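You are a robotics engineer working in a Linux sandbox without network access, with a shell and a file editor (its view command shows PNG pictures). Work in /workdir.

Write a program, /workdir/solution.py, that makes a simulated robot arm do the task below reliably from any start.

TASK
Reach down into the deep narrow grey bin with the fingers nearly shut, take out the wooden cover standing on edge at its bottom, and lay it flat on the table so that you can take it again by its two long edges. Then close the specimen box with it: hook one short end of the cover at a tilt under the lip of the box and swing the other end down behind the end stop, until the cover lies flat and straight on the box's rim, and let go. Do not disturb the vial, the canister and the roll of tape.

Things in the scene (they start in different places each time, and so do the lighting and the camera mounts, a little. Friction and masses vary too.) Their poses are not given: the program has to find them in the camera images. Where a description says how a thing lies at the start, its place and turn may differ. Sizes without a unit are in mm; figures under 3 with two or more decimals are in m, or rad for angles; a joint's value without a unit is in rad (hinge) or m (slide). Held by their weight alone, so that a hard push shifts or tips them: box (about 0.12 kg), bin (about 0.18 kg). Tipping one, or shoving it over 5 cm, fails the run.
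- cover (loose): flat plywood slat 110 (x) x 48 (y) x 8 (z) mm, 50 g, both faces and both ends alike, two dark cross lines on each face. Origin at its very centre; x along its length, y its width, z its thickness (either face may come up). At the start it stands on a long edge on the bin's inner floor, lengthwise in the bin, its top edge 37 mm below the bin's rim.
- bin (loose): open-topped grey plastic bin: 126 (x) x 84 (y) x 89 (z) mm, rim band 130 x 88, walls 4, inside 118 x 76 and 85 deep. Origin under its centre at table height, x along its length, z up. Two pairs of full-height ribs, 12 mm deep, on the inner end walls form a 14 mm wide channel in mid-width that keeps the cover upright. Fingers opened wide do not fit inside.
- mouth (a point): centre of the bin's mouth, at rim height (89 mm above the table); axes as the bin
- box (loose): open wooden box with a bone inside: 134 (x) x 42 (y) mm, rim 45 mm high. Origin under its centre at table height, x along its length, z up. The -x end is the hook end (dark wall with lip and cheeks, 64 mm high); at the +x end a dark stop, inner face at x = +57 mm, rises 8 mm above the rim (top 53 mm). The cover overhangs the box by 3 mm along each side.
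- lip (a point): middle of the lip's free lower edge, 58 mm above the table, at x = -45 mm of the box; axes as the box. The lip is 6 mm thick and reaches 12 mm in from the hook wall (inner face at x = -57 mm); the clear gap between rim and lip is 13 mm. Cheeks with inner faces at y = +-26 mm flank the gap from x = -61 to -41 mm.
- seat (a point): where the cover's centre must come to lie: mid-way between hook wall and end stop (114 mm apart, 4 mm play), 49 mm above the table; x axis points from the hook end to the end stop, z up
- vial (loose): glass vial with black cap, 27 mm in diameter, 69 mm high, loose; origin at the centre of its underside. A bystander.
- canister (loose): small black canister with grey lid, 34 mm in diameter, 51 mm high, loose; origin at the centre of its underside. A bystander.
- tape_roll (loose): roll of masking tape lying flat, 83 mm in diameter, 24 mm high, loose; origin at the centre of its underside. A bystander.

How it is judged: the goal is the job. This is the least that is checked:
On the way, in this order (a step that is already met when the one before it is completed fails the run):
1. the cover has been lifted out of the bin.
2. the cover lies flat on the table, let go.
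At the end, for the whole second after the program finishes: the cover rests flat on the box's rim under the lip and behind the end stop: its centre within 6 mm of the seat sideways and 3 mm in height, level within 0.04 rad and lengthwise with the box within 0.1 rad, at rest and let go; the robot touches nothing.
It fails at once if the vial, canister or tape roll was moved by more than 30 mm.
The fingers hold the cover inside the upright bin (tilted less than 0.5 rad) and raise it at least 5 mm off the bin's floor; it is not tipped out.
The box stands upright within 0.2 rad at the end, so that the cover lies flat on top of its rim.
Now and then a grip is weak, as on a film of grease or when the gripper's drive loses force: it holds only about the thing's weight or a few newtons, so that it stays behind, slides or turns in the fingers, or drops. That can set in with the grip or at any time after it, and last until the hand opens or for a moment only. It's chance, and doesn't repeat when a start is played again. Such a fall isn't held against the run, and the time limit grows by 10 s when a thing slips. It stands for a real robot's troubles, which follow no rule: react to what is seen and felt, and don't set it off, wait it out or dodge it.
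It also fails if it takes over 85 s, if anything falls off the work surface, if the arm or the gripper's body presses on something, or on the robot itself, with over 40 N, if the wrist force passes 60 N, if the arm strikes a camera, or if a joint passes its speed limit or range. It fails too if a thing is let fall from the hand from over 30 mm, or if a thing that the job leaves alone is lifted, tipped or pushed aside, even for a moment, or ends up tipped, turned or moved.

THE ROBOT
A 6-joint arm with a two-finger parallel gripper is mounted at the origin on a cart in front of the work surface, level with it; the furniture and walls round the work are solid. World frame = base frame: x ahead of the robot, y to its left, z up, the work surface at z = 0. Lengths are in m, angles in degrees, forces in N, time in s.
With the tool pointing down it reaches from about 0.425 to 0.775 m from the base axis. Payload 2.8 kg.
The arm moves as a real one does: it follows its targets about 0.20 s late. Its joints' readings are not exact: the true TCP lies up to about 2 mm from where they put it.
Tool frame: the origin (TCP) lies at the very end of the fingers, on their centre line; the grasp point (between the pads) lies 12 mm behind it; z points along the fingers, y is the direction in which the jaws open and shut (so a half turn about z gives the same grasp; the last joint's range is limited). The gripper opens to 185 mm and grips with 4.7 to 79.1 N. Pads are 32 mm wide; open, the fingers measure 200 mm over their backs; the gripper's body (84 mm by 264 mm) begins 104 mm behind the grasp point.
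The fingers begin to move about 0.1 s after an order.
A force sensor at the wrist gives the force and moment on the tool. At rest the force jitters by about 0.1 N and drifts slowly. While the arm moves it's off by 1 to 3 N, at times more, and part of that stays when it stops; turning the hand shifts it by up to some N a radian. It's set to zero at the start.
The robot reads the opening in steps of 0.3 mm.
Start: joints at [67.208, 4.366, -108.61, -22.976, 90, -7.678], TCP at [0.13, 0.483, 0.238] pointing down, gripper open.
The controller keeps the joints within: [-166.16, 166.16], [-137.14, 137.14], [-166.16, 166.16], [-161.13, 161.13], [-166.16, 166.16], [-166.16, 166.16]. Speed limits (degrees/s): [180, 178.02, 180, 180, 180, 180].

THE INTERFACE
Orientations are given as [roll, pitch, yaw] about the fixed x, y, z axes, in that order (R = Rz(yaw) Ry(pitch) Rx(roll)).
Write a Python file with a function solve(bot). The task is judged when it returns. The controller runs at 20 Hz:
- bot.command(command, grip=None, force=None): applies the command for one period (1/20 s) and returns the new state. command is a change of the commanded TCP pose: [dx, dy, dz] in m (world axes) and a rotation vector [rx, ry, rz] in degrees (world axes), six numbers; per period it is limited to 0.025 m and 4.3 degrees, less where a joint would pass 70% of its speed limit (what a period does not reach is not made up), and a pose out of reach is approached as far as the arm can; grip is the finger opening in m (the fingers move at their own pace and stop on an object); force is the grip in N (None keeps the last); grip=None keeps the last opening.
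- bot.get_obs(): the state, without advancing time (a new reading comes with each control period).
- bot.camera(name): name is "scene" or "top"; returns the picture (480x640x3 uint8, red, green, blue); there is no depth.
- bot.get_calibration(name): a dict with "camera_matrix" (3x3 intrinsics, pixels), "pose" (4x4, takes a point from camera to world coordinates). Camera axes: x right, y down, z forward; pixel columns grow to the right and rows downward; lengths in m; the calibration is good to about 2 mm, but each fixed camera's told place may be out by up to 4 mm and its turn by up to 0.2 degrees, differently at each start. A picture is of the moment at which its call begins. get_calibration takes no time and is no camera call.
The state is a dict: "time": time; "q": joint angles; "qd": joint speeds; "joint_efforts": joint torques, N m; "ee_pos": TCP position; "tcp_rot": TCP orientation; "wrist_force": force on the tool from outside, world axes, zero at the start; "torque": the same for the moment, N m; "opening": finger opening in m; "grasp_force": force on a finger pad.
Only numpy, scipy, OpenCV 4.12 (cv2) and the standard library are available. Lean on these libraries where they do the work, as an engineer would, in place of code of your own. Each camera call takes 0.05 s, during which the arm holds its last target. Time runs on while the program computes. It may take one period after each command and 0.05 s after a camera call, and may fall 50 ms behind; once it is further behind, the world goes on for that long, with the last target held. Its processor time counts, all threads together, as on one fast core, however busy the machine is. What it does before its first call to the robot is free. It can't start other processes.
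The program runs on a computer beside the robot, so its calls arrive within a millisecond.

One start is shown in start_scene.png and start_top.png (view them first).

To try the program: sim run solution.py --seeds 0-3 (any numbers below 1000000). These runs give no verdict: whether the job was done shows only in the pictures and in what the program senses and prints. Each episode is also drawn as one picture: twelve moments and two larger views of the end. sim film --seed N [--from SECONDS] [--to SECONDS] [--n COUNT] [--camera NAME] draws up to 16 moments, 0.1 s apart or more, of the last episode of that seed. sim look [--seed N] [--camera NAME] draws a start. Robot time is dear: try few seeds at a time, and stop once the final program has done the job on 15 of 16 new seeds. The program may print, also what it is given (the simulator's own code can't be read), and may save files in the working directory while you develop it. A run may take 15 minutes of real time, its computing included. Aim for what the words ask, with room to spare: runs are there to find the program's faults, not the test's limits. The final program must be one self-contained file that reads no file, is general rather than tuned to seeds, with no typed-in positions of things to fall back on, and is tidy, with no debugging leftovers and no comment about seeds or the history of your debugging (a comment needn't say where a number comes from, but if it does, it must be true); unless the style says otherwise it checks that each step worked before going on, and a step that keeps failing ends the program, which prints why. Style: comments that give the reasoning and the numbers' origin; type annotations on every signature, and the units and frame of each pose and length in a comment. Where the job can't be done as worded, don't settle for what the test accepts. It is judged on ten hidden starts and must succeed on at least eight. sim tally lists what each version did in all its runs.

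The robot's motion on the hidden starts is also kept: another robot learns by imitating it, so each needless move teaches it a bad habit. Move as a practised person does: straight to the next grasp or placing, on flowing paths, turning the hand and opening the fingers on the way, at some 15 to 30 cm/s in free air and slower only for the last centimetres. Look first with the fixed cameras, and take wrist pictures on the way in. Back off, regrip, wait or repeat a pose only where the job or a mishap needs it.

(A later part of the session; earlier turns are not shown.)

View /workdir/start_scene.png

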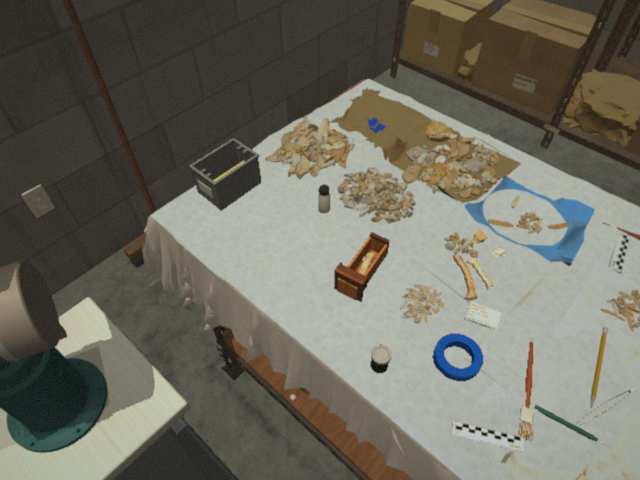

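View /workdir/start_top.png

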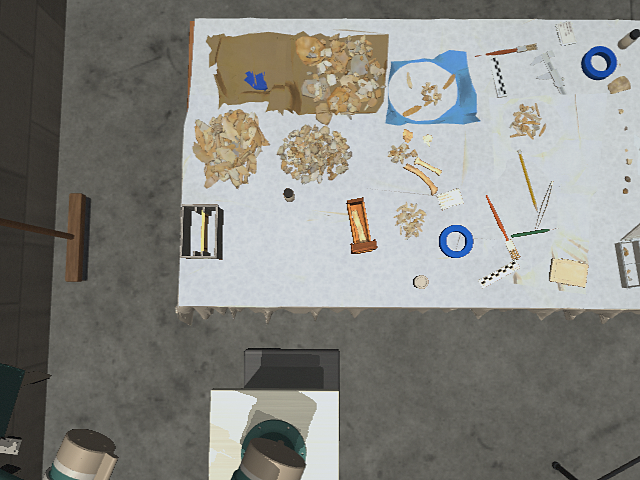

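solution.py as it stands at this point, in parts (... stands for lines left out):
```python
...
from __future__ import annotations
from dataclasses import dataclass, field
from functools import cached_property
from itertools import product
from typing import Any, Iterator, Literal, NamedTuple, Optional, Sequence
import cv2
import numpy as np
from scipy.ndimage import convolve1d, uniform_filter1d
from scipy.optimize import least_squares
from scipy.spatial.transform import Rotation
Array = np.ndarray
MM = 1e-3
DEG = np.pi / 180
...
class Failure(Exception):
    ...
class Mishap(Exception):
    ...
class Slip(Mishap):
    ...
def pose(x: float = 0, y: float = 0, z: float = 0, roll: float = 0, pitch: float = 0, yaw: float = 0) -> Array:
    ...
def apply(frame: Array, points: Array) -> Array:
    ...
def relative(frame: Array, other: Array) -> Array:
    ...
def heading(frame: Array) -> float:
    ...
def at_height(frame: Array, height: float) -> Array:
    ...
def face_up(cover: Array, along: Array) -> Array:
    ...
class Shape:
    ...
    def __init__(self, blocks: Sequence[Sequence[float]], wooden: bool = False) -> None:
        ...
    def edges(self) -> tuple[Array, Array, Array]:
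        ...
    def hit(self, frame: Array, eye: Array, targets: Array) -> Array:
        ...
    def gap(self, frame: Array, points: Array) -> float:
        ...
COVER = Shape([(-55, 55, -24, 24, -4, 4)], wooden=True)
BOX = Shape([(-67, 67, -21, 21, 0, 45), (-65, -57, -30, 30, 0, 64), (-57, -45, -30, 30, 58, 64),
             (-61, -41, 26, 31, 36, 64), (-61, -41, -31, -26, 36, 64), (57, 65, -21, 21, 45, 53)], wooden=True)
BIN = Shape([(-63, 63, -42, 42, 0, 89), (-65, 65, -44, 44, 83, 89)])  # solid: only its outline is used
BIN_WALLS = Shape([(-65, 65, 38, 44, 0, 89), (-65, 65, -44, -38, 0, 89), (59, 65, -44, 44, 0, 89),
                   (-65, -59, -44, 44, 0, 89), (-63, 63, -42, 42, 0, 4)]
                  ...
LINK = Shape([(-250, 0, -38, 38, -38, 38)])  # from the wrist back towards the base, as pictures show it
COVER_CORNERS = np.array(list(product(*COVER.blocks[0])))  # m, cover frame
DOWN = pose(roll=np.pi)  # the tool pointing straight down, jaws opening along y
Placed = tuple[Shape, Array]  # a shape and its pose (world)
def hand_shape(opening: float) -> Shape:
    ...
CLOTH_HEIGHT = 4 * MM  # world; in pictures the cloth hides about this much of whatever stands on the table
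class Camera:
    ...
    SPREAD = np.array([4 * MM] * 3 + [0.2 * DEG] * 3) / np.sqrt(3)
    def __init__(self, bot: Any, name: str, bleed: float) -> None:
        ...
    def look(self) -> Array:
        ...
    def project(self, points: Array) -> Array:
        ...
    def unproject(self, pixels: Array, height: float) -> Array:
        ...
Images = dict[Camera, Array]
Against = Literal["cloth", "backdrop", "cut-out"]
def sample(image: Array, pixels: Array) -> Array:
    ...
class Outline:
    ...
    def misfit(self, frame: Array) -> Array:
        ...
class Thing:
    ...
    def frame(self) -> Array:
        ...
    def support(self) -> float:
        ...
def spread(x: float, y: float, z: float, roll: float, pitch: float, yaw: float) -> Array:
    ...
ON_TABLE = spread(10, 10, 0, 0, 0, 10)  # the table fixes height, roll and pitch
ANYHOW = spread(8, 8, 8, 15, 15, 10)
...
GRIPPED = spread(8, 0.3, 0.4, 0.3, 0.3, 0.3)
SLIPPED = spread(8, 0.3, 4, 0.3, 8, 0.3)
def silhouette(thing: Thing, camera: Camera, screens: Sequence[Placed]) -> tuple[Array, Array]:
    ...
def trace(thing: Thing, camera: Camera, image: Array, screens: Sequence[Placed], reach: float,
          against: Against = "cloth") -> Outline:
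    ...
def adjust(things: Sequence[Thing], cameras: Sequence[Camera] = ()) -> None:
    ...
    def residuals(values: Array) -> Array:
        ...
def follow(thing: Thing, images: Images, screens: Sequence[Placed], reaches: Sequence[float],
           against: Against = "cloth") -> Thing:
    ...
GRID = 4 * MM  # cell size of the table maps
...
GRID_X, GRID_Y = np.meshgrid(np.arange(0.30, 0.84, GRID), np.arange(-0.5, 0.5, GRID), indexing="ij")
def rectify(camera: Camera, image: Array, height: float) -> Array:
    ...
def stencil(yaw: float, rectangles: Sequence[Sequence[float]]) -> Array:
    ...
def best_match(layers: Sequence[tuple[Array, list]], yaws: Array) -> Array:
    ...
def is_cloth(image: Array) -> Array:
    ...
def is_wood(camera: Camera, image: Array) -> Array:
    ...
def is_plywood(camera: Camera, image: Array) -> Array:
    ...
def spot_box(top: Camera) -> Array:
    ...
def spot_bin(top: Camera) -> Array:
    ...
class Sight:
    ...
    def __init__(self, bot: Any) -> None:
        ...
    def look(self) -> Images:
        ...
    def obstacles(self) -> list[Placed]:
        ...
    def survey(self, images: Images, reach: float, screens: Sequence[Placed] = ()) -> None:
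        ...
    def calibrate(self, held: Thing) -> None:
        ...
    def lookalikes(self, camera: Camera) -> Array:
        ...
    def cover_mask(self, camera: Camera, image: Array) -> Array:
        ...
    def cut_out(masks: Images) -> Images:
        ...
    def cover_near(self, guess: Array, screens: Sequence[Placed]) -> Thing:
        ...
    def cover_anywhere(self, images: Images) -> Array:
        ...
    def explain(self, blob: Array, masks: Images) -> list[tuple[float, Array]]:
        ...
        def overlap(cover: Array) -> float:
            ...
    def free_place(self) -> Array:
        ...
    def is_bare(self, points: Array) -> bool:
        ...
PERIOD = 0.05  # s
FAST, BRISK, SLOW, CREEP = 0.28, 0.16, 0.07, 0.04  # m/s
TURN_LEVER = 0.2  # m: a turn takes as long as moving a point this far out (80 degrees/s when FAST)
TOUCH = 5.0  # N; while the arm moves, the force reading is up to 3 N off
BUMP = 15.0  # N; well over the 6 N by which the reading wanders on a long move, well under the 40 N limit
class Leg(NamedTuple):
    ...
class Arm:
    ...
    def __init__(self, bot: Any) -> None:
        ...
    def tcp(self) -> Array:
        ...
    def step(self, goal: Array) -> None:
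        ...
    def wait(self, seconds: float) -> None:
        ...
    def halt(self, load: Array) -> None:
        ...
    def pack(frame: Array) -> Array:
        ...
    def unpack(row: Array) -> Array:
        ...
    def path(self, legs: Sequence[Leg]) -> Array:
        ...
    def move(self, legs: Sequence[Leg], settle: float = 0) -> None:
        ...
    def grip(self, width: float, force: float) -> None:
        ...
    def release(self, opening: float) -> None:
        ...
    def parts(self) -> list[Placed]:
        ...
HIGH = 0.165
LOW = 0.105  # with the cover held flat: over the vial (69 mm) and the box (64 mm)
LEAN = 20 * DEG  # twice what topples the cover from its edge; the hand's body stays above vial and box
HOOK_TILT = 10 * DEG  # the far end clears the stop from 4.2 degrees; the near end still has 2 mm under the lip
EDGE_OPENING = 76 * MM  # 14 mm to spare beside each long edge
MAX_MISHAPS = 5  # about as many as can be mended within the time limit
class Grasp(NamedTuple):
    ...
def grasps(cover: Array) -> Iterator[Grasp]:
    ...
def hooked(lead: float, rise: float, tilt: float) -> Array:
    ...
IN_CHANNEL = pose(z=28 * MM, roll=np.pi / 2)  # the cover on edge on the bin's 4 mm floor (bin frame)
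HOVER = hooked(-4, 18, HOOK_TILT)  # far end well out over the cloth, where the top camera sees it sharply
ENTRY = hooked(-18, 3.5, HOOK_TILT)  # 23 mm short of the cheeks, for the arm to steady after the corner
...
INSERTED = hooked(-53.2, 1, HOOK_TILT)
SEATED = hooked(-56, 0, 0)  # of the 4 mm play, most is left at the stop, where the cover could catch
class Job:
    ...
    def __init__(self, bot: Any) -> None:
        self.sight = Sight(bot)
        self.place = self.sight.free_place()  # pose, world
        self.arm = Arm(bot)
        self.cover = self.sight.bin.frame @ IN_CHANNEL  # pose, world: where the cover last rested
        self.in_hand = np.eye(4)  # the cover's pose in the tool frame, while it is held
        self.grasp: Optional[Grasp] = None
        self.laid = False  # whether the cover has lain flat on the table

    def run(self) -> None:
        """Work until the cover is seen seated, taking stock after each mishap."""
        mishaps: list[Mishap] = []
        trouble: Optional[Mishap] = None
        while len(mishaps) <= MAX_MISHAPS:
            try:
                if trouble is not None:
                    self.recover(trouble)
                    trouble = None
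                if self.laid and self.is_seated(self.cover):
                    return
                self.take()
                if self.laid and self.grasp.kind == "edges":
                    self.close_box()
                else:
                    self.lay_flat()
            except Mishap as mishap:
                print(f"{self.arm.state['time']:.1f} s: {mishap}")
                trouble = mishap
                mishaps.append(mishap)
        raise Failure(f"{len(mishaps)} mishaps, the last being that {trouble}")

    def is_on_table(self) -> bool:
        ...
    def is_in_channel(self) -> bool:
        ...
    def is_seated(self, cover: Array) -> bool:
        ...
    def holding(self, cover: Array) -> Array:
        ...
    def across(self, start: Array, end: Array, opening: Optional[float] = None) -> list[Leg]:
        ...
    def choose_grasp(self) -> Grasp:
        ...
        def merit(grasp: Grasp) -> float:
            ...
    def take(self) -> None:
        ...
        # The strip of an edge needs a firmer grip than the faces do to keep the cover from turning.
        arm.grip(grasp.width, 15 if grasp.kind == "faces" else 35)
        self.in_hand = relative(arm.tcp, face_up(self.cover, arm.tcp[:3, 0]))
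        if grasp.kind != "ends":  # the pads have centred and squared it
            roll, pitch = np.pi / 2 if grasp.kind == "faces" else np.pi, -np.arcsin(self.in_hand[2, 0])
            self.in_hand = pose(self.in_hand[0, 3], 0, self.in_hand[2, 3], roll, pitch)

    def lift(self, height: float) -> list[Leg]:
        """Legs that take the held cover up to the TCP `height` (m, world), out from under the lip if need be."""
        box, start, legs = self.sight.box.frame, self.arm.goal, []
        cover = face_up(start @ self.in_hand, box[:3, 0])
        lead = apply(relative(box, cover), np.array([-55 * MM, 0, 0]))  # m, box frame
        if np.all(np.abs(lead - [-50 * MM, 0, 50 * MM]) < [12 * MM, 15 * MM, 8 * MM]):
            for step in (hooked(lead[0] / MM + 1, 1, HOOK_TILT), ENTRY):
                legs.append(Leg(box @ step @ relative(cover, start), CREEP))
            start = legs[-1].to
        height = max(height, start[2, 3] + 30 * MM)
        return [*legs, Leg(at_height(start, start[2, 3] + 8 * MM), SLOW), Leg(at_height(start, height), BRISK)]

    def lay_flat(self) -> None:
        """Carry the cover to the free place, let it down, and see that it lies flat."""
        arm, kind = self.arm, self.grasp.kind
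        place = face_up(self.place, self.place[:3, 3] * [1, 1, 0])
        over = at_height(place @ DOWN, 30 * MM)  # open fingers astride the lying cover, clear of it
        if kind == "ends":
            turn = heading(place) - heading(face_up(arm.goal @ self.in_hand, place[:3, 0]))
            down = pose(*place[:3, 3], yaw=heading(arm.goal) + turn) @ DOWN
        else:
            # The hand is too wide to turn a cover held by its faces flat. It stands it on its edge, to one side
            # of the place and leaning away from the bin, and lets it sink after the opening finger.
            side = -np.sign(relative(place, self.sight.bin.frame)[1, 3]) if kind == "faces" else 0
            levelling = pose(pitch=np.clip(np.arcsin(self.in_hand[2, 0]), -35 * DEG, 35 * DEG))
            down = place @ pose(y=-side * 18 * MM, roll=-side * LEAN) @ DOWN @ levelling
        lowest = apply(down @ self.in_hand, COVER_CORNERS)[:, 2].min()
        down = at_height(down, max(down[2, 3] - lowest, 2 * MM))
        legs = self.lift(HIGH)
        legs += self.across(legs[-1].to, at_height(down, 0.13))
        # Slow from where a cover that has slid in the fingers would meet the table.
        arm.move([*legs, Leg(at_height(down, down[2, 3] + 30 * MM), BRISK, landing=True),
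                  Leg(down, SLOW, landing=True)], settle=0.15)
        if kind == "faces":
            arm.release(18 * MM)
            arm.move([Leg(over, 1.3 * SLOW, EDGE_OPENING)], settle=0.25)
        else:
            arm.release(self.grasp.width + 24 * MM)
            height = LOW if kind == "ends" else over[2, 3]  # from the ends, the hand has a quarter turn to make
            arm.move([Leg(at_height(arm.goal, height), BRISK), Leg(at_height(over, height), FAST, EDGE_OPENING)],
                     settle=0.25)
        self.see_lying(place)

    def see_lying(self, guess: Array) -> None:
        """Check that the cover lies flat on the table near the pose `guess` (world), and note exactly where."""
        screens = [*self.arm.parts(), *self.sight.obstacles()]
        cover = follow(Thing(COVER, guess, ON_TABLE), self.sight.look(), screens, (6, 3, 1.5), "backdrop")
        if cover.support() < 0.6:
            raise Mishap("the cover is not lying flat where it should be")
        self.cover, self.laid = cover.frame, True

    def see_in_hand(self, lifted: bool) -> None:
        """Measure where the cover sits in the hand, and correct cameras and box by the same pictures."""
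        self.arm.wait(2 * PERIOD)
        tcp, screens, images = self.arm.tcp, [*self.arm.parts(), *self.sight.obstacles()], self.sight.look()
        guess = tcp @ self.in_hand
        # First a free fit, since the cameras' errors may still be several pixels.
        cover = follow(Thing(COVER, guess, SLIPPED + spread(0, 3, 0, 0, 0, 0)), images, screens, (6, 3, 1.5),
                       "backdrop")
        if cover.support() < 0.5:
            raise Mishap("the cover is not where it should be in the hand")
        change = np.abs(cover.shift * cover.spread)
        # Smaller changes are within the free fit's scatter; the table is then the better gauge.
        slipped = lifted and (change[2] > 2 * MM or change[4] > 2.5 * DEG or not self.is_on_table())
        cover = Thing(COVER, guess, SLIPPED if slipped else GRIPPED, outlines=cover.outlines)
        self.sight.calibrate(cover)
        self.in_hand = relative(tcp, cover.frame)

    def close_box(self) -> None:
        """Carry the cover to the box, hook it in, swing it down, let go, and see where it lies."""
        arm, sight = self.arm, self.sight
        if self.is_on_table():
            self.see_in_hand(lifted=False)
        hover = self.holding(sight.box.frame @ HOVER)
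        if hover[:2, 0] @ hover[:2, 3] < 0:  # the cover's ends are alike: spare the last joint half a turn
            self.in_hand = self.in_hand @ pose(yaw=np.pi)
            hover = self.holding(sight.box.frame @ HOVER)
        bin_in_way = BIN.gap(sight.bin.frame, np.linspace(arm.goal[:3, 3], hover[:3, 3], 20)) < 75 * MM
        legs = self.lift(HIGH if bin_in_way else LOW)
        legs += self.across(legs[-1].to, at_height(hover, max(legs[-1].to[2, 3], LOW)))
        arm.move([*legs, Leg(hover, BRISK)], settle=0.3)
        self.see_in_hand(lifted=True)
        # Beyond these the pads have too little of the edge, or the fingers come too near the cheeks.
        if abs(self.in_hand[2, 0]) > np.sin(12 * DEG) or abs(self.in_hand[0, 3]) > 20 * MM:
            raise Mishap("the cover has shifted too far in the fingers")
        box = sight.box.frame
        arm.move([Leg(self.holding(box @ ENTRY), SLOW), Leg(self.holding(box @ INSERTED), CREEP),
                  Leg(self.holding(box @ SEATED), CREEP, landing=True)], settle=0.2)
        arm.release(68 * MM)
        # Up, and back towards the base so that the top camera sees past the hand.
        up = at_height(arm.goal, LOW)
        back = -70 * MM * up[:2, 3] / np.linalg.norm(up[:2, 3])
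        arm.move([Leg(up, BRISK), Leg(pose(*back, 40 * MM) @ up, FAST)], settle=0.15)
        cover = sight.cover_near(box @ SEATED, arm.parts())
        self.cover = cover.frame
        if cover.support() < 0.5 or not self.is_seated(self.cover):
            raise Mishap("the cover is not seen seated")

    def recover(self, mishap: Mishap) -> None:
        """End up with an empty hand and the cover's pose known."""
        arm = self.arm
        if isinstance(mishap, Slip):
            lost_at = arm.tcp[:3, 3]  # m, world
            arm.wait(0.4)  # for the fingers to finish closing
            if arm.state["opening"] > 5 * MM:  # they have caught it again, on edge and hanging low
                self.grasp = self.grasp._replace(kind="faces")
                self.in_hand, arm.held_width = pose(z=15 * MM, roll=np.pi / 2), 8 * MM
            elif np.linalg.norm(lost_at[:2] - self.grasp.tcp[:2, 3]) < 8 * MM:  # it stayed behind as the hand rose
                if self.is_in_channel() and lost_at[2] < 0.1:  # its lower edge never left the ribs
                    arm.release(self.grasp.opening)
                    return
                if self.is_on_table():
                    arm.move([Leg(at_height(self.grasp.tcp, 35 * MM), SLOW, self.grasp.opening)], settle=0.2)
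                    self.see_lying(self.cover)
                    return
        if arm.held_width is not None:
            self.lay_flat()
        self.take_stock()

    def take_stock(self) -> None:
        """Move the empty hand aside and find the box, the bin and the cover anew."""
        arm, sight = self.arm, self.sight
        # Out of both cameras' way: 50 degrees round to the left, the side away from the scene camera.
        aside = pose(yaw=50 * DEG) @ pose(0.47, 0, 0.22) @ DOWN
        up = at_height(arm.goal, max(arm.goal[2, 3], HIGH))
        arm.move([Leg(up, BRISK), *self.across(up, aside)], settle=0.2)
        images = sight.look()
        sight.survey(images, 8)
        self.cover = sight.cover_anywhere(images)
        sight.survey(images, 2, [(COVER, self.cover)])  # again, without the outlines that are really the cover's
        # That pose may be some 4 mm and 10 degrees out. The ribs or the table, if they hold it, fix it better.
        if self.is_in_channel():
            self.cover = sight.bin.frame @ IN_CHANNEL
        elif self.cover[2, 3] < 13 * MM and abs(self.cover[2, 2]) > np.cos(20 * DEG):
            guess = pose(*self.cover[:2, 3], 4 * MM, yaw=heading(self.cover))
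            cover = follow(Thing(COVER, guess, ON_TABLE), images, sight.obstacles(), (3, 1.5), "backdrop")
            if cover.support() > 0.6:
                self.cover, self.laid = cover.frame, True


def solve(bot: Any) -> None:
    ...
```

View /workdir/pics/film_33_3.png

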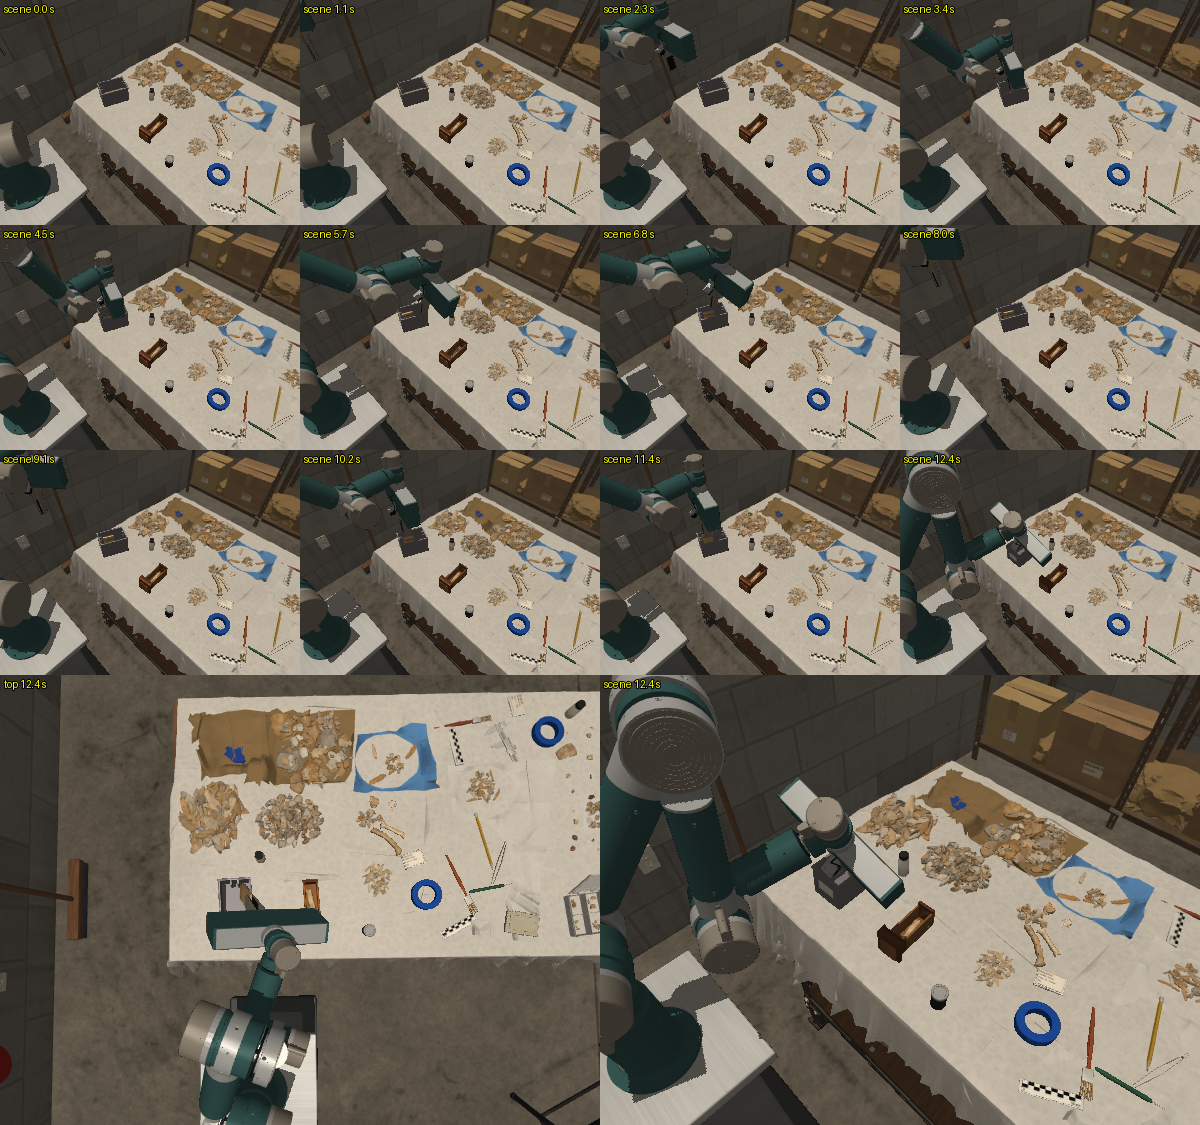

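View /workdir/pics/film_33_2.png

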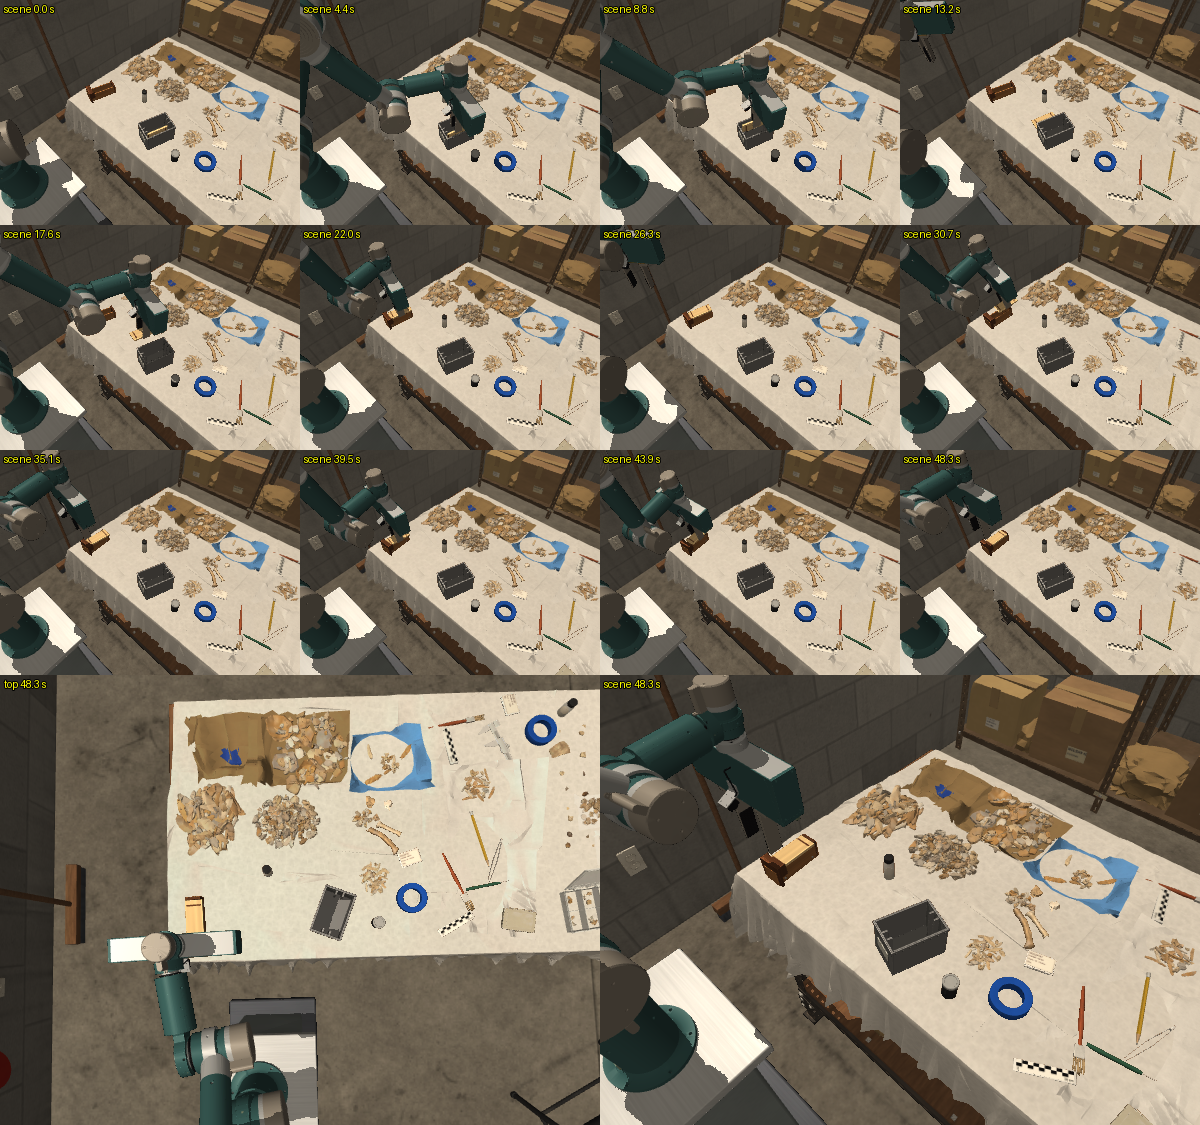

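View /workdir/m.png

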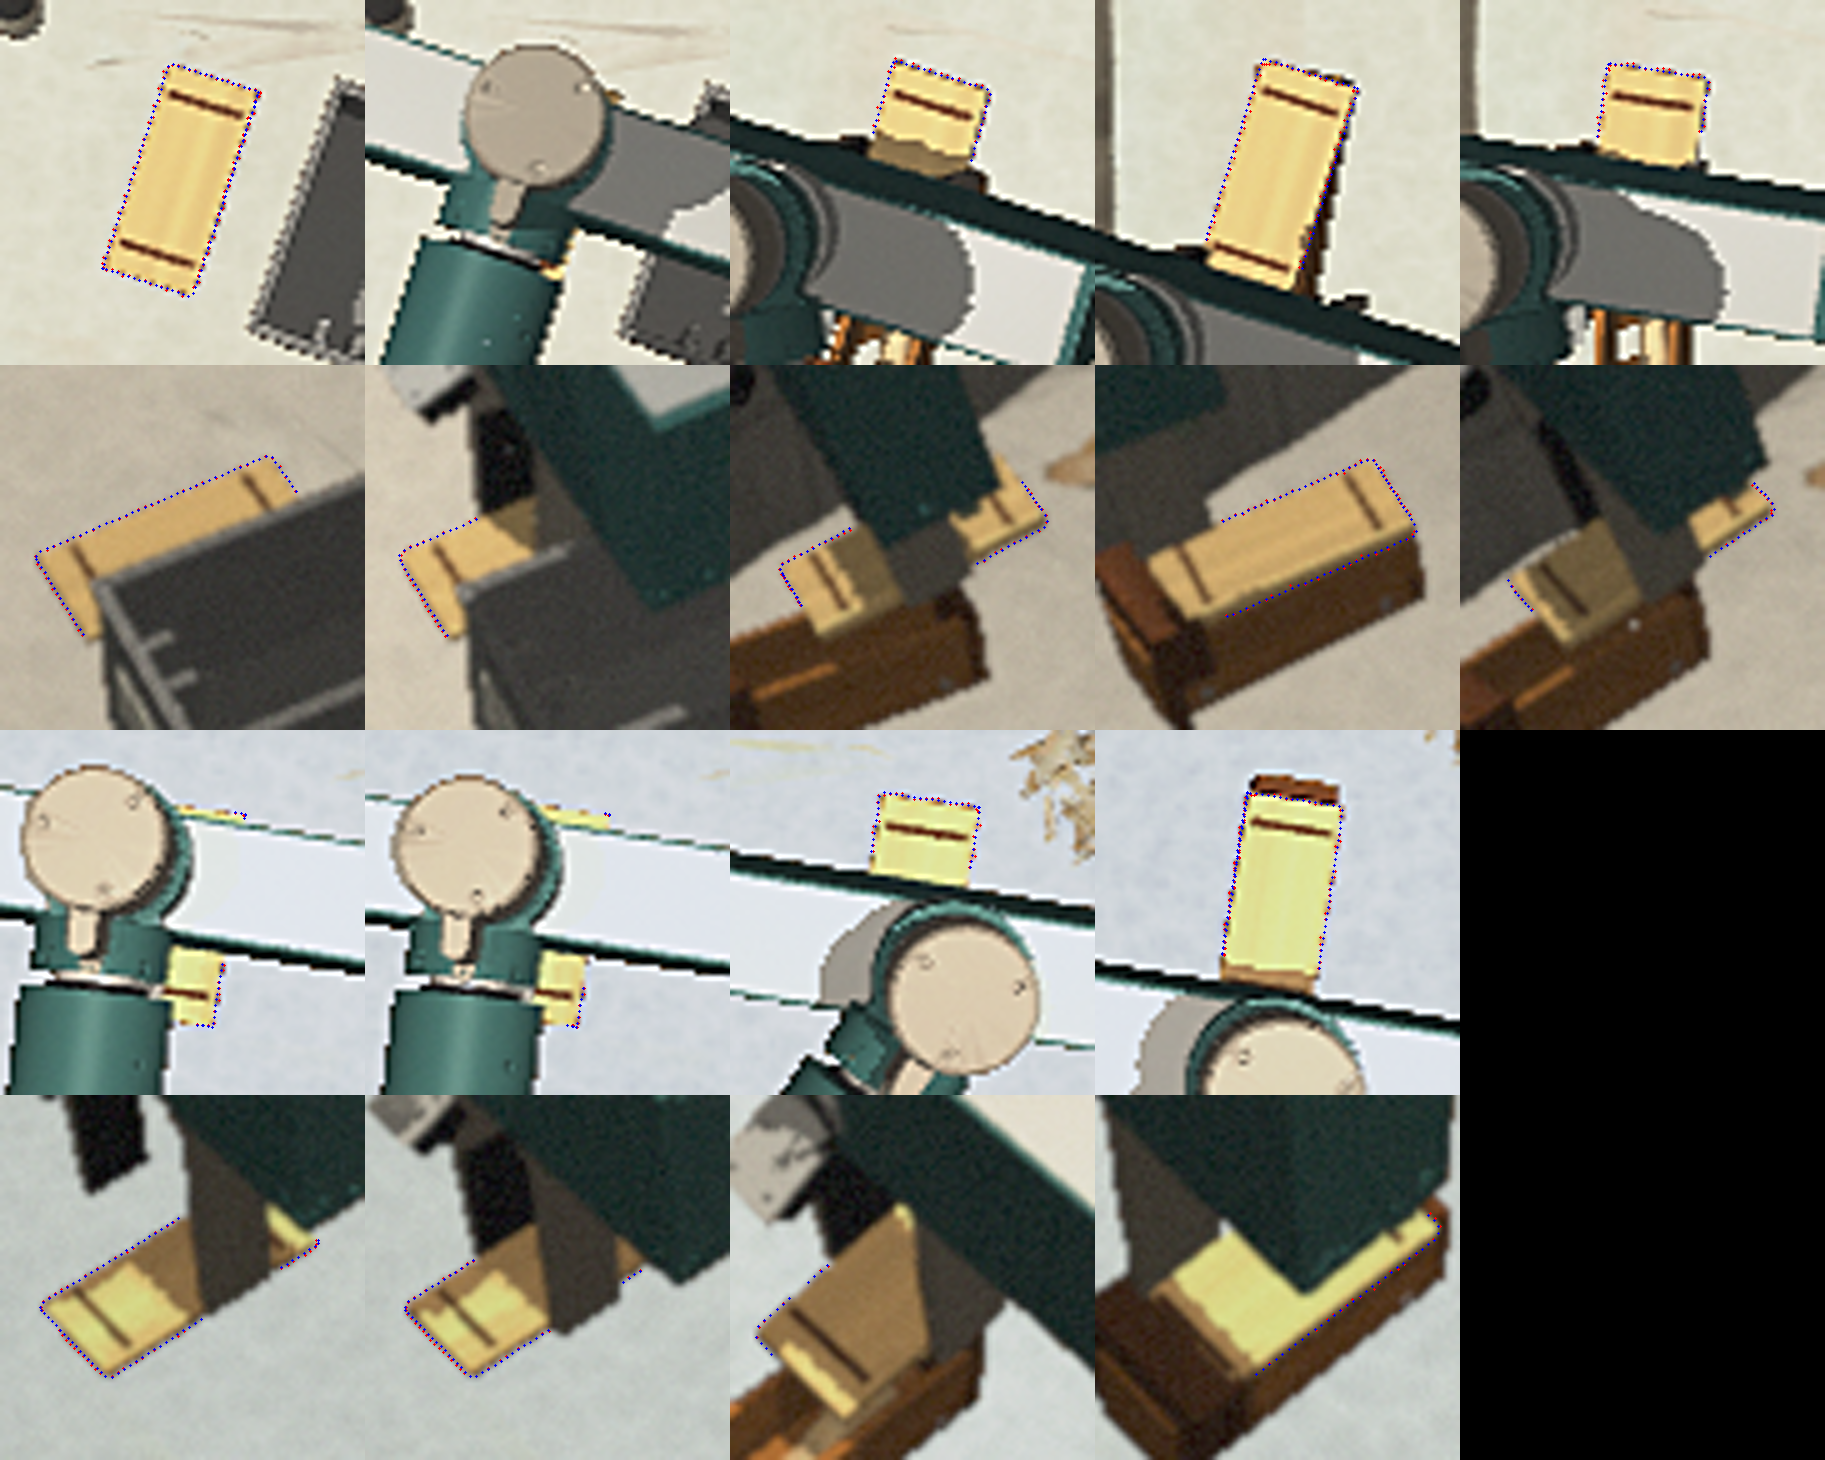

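```bash
cd /workdir; python3 - <<'E'
s=open('solution.py').read()
def rep(a,b):
    global s
    assert s.count(a)>=1,a
    s=s.replace(a,b)
def between(a,b,new):
    global s
    i=s.index(a); j=s.index(b,i); s=s[:i]+new+s[j:]
rep('''        self.laid = False  # whether the cover has lain flat on the table
''','')
between('''                if self.laid and self.is_seated''','            except Mishap','''                if self.is_seated(self.cover):
                    return
                self.take()
                if self.grasp.kind == "edges" and self.is_on_table():
                    self.close_box()
                    continue
                off_the_box = BOX.gap(self.sight.box.frame, apply(self.cover, COVER.edges[0])) < 5 * MM
                self.lay_flat()
                if off_the_box:  # which may have shifted it
                    self.take_stock()
''')
rep("self.cover, self.laid = cover.frame, True","self.cover = cover.frame")
rep(" or not self.is_on_table())",")")
rep('''        if self.is_on_table():
            self.see_in_hand(lifted=False)''','''        self.see_in_hand(lifted=False)''')
between('    def lift(','    def lay_flat','''    def lift(self, height: float) -> list[Leg]:
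        """Legs that take the held cover up to the TCP `height` (m, world), out from under the lip if need be."""
        box, start, legs = self.sight.box.frame, self.arm.goal, []
        lead = face_up(start @ self.in_hand, box[:3, 0]) @ pose(x=-55 * MM)  # the end towards the hook, world
        local = relative(box, lead)
        if np.all(np.abs(local[:3, 3] / MM - [-50, 0, 50]) < [12, 15, 8]):
            # Just off the rim and tilted enough to pass the stop, then straight out.
            tilted = pose(z=2 * MM) @ lead @ pose(pitch=np.arcsin(local[2, 0]) - 8 * DEG) @ relative(lead, start)
            start = pose(*box[:3, 0] * (-32 * MM - local[0, 3])) @ tilted
            legs = [Leg(tilted, CREEP), Leg(start, CREEP)]
        return [*legs, Leg(at_height(start, start[2, 3] + 8 * MM), SLOW), Leg(at_height(start, height), BRISK)]

''')
rep('''        legs = self.lift(HIGH)
        legs += self.across(legs[-1].to, at_height(down, 0.13))
''','''        # The crossing heights are for a cover that hangs 18 mm below the fingertips; one taken askew hangs lower.
        extra = max(arm.goal[2, 3] - apply(arm.goal @ self.in_hand, COVER_CORNERS)[:, 2].min() - 18 * MM, 0)
        legs = self.lift(HIGH + extra)
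        legs += self.across(legs[-1].to, at_height(down, HIGH - 35 * MM + extra))
''')
rep("-35 * DEG, 35 * DEG","-LEAN, LEAN")
between('''        # Up, and back towards''','''        cover = sight.cover_near''','''        # Up, and off to the left of the scene camera's line of sight, which also clears the top camera's.
        up = at_height(arm.goal, LOW)
        left = np.cross([0, 0, 1], up[:3, 3] - sight.scene.eye)
        away = at_height(pose(*0.1 * left / np.linalg.norm(left)) @ up, HIGH)
        arm.move([Leg(up, BRISK), Leg(away, FAST)], settle=0.15)
''')
rep('''        legs += self.across(legs[-1].to, at_height(hover, max(legs[-1].to[2, 3], LOW)))''','''        legs += self.across(legs[-1].to, at_height(hover, legs[-1].to[2, 3]))''')
open('solution.py','w').write(s)
E
cat > cfg.json <<'E'
{"564":[{"phase":"close_box","when":"z>0.05","box":[0,0.004]}],
 "395":[{"phase":"lay_flat","when":"z>0.135","n":4},{"phase":"close_box","when":"d>0.06 and abs(lead[1])<0.06"}],
 "177":[{"phase":"lay_flat","when":"d>0.02","n":4},{"phase":"close_box","when":"lead[0]<-0.03 and abs(lead[1])<0.004 and z<0.065"}],
 "85":[{"phase":"close_box","when":"z>0.05","box":[0.008,0]}]}
E
sim run dev.py --seeds 2-5
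```

```text
seed 2: ran (43.54 s, 1.34 s of it while the program computed)
  peaks (forces smoothed over 0.04 s; joint_speed as a share of its limit): {'wrist_N': 9.41, 'joint_speed': 0.29}
  printed:
    fault [{'phase': 'close_box', 'when': 'z>0.05', 'box': [0, 0.004]}]
    0.00-5.10 take faces [-0.29  0.   -5.28 90.   -0.26  0.  ]
       9.80 fit [ 0.53  2.67  0.    0.    0.   -0.23] sup 0.98 [(14, 15), (69, 70)]
    5.10-9.80 lay_flat
    9.80-11.05 take edges [  1.6    0.    -2.67 180.    -0.02   0.  ]
       11.15 fit [ 0.47  3.41  0.81  0.   -0.41  0.02] sup 1.00 [(10, 10), (42, 42)]
       calib: held [ 0.    0.07  0.09  0.02  0.03 -0.03] sup 1.00 box moved [-0.54 -3.6  -0.04] res [0.07, -0.02] 
       inject at 11.95
       13.30 fit [-0.44  0.26 -0.15 -0.03 -0.65  0.01] sup 1.00 [(43, 43), (48, 48)]
       calib: held [-0.42  0.03 -0.02 -0.07 -0.1   0.11] sup 1.00 box moved [-0.03 -0.12 -0.  ] res [-0.04, 0.04] 
       17.45 fit [-0.7  -0.9   4.84 -1.66 -4.66  0.17] sup 0.98 [(81, 81), (81, 81)]
    17.4 s: the cover is not seen seated
       found [489.76 148.46  54.13   0.99   4.78 161.18] box [478.51 152.76 -11.54] bin [ 481.06 -216.72  -21.42]
    17.45-18.95 recover
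    18.95-21.87 take edges [ -0.38   0.    -1.14 180.    -0.17   0.  ]
       26.12 fit [ 0.62 -0.2   0.    0.    0.   -0.06] sup 0.98 [(18, 18), (69, 70)]
    21.87-26.12 lay_flat
       found [488.86  23.12   2.37  -6.02   0.07 160.95] box [477.98 152.36 -11.75] bin [ 480.65 -216.87  -21.4 ]
       28.97 fit [ 0.41 -0.35  0.    0.    0.    0.04] sup 0.98 [(127, 127), (108, 108)]
    28.97-32.74 take edges [  0.07   0.    -1.41 180.    -0.21   0.  ]
       32.84 fit [-0.22  0.   -0.09  0.01  0.83 -0.  ] sup 0.98 [(11, 11), (43, 44)]
       calib: held [-0.6   0.02  0.04  0.01  0.02 -0.03] sup 0.98 box moved [-0.42  0.09 -0.02] res [-0.0, -0.09] 
    33.4 s: the cover slipped out of the fingers
       34.39 fit [2.02 1.85 0.   0.   0.   0.03] sup 0.98 [(26, 26), (86, 86)]
    33.39-34.39 recover
    34.39-35.64 take edges [  0.41   0.    -2.47 180.    -0.02   0.  ]
       35.74 fit [ 0.08 -0.01  0.33  0.01  0.07 -0.  ] sup 0.96 [(11, 11), (42, 44)]
       calib: held [ 0.05  0.03  0.06  0.02  0.02 -0.03] sup 0.96 box moved [-0.05 -0.03  0.  ] res [0.05, -0.09] 
       37.94 fit [ 0.04  0.37 -0.44 -0.01 -1.29 -0.01] sup 0.97 [(39, 39), (26, 27)]
       calib: held [ 0.64  0.09  0.09 -0.03 -0.05  0.07] sup 0.97 box moved [ 0.62 -0.14 -0.  ] res [-0.02, 0.08] 
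       42.09 fit [ 2.1  -1.45  0.5  -1.2  -0.85 -0.73] sup 0.91 [(82, 83), (81, 81)]
    35.64-42.09 close_box
    The cover is seated on the box.
    log 564 weak [5.0] [33.34] 101
seed 3: ran (9.97 s, 0.82 s of it while the program computed)
  peaks (forces smoothed over 0.04 s; joint_speed as a share of its limit): {'wrist_N': 8.38, 'joint_speed': 0.58}
  printed:
    fault [{'phase': 'lay_flat', 'when': 'z>0.135', 'n': 4}, {'phase': 'close_box', 'when': 'd>0.06 and abs(lead[1])<0.06'}]
    0.00-4.09 take faces [-0.21  0.   -5.3  90.   -0.23  0.  ]
       inject at 5.24
    5.6 s: the cover slipped out of the fingers
       found [506.16  88.24  70.66  81.17  37.22 152.49] box [ 507.57 -154.16    3.77] bin [509.06 122.39 -22.75]
    5.64-8.24 recover
    Giving up: the cover lies where the fingers cannot get at it.
    log 395 weak [] [] 0
seed 4: ran (43.18 s, 1.68 s of it while the program computed)
  peaks (forces smoothed over 0.04 s; joint_speed as a share of its limit): {'wrist_N': 9.67, 'joint_speed': 0.3}
  printed:
    fault [{'phase': 'lay_flat', 'when': 'd>0.02', 'n': 4}, {'phase': 'close_box', 'when': 'lead[0]<-0.03 and abs(lead[1])<0.004 and z<0.065'}]
    0.00-5.06 take faces [-0.27  0.   -5.22 90.   -0.26  0.  ]
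       inject at 6.46
    6.9 s: the cover slipped out of the fingers
       found [459.43 -72.06   6.42  11.58  -0.98 161.7 ] box [549.14 126.43 -19.02] bin [ 491.03 -207.    -14.45]
       9.71 fit [ 0.59 -0.15  0.    0.    0.    0.07] sup 0.98 [(127, 127), (98, 98)]
    6.86-9.71 recover
    9.71-13.60 take edges [  0.19   0.    -1.55 180.    -0.25   0.  ]
       13.70 fit [ 0.61 -0.38 -0.4  -0.    0.21 -0.  ] sup 0.93 [(0, 0), (40, 43)]
       calib: held [ 0.88  0.01  0.01  0.    0.01 -0.01] sup 0.93 box moved [-0.12  1.93 -0.12] res [0.02] 
       16.25 fit [-0.65  0.43  1.63 -0.01 -1.6   0.01] sup 0.91 [(26, 26), (25, 29)]
       calib: held [-0.17  0.08  0.11 -0.02 -0.03  0.05] sup 0.91 box moved [ 0.41 -0.73 -0.02] res [0.1, 0.07] 
       inject at 17.25
    17.7 s: the cover slipped out of the fingers
       found [ 564.31  120.75   53.87 -176.75    5.46  160.98] box [549.69 127.1  -18.8 ] bin [ 491.4  -206.42  -14.45]
    17.70-20.55 recover
    20.55-23.76 take edges [ -0.15   0.    -1.46 180.    -0.18   0.  ]
       28.21 fit [ 0.44 -0.31  0.    0.    0.    0.13] sup 1.00 [(6, 6), (65, 65)]
    23.76-28.21 lay_flat
       found [513.07 -23.87   2.04   2.51  -0.23 161.27] box [549.83 126.75 -19.35] bin [ 491.35 -206.54  -14.45]
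       31.26 fit [ 0.22  0.63  0.    0.    0.   -0.17] sup 0.98 [(126, 126), (108, 108)]
    31.26-35.17 take edges [  0.15   0.    -1.49 180.    -0.21   0.  ]
       35.27 fit [ 0.49 -0.29 -0.2   0.01  0.44 -0.01] sup 0.93 [(0, 0), (40, 43)]
       calib: held [ 1.04 -0.05 -0.06 -0.   -0.02  0.02] sup 0.93 box moved [ 0.09  0.45 -0.12] res [-0.15] 
       37.58 fit [-0.74 -0.35  1.48 -0.02 -1.2  -0.  ] sup 0.89 [(27, 27), (26, 30)]
       calib: held [-0.32  0.04  0.09 -0.02 -0.   -0.  ] sup 0.86 box moved [ 0.29 -0.04  0.  ] res [0.04, 0.06] 
       41.73 fit [ 2.55 -1.06 -0.15 -3.69 -0.1  -0.56] sup 0.94 [(75, 75), (80, 80)]
    35.17-41.73 close_box
    The cover is seated on the box.
    log 177 weak [] [] 0
seed 5: ran (43.18 s, 1.57 s of it while the program computed)
  peaks (forces smoothed over 0.04 s; joint_speed as a share of its limit): {'wrist_N': 8.95, 'joint_speed': 0.36}
  printed:
    fault [{'phase': 'close_box', 'when': 'z>0.05', 'box': [0.008, 0]}]
    0.00-4.01 take faces [-0.15  0.   -5.27 90.   -0.21  0.  ]
       8.51 fit [ 3.3   4.5   0.    0.    0.   -0.14] sup 1.00 [(2, 2), (65, 65)]
    4.01-8.51 lay_flat
    8.51-9.76 take edges [  0.92   0.    -2.16 180.    -0.17   0.  ]
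       9.86 fit [-0.47 -0.02  0.23 -0.    0.89 -0.01] sup 0.97 [(17, 18), (47, 48)]
       calib: held [-0.63  0.02  0.07  0.01  0.03 -0.05] sup 0.97 box moved [-0.34 -0.22 -0.01] res [-0.04, 0.0] 
       inject at 10.71
       12.46 fit [ 0.95  0.49  0.15 -0.   -0.28 -0.02] sup 0.95 [(40, 40), (16, 18)]
       calib: held [ 1.04  0.07  0.04  0.01  0.01 -0.03] sup 0.95 box moved [ 0.18 -0.28 -0.  ] res [-0.06, 0.02] 
       16.16 fit [-2.26  0.38  5.32 -5.7  -5.31 -0.58] sup 0.96 [(126, 126), (78, 78)]
    16.2 s: the cover is not seen seated
       found [ 454.91 -231.49   53.89    4.87    4.42  170.11] box [ 451.45 -231.44   -9.39] bin [545.68 183.4  -21.69]
    16.16-18.71 recover
    18.71-23.00 take edges [  0.28   0.    -6.51 180.    -0.21   0.  ]
       27.95 fit [-1.42  0.02  0.    0.    0.   -0.3 ] sup 1.00 [(18, 18), (68, 68)]
    23.00-27.95 lay_flat
       found [503.4    3.89   7.42   8.97  -1.63 171.01] box [ 451.56 -231.65   -9.91] bin [545.58 183.46 -21.7 ]
       30.90 fit [-0.06 -0.56  0.    0.    0.   -0.89] sup 0.97 [(126, 126), (108, 108)]
    30.90-34.83 take edges [  0.2    0.    -1.46 180.    -0.23   0.  ]
       34.92 fit [-0.76 -0.7   0.71 -0.    0.29  0.  ] sup 0.99 [(20, 20), (46, 47)]
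       calib: held [-0.48 -0.05  0.04  0.01  0.01  0.01] sup 0.99 box moved [-0.16  0.1  -0.01] res [-0.15, 0.01] 
       37.52 fit [ 1.36  0.46 -0.02 -0.   -0.74  0.03] sup 0.96 [(39, 39), (16, 17)]
       calib: held [1.24 0.09 0.01 0.   0.01 0.05] sup 0.96 box moved [-0.07 -0.1  -0.01] res [-0.02, 0.02] 
       41.73 fit [ 0.64  1.48  1.29 -6.18 -1.22 -0.43] sup 0.91 [(93, 102), (79, 79)]
    34.83-41.73 close_box
    The cover is seated on the box.
    log 85 weak [] [] 0
seed 2 drawn, picture: /workdir/pics/film_37_2.png
seed 3 drawn, picture: /workdir/pics/film_37_3.png
seed 4 drawn, picture: /workdir/pics/film_37_4.png
seed 5 drawn, picture: /workdir/pics/film_37_5.png
4 run
```

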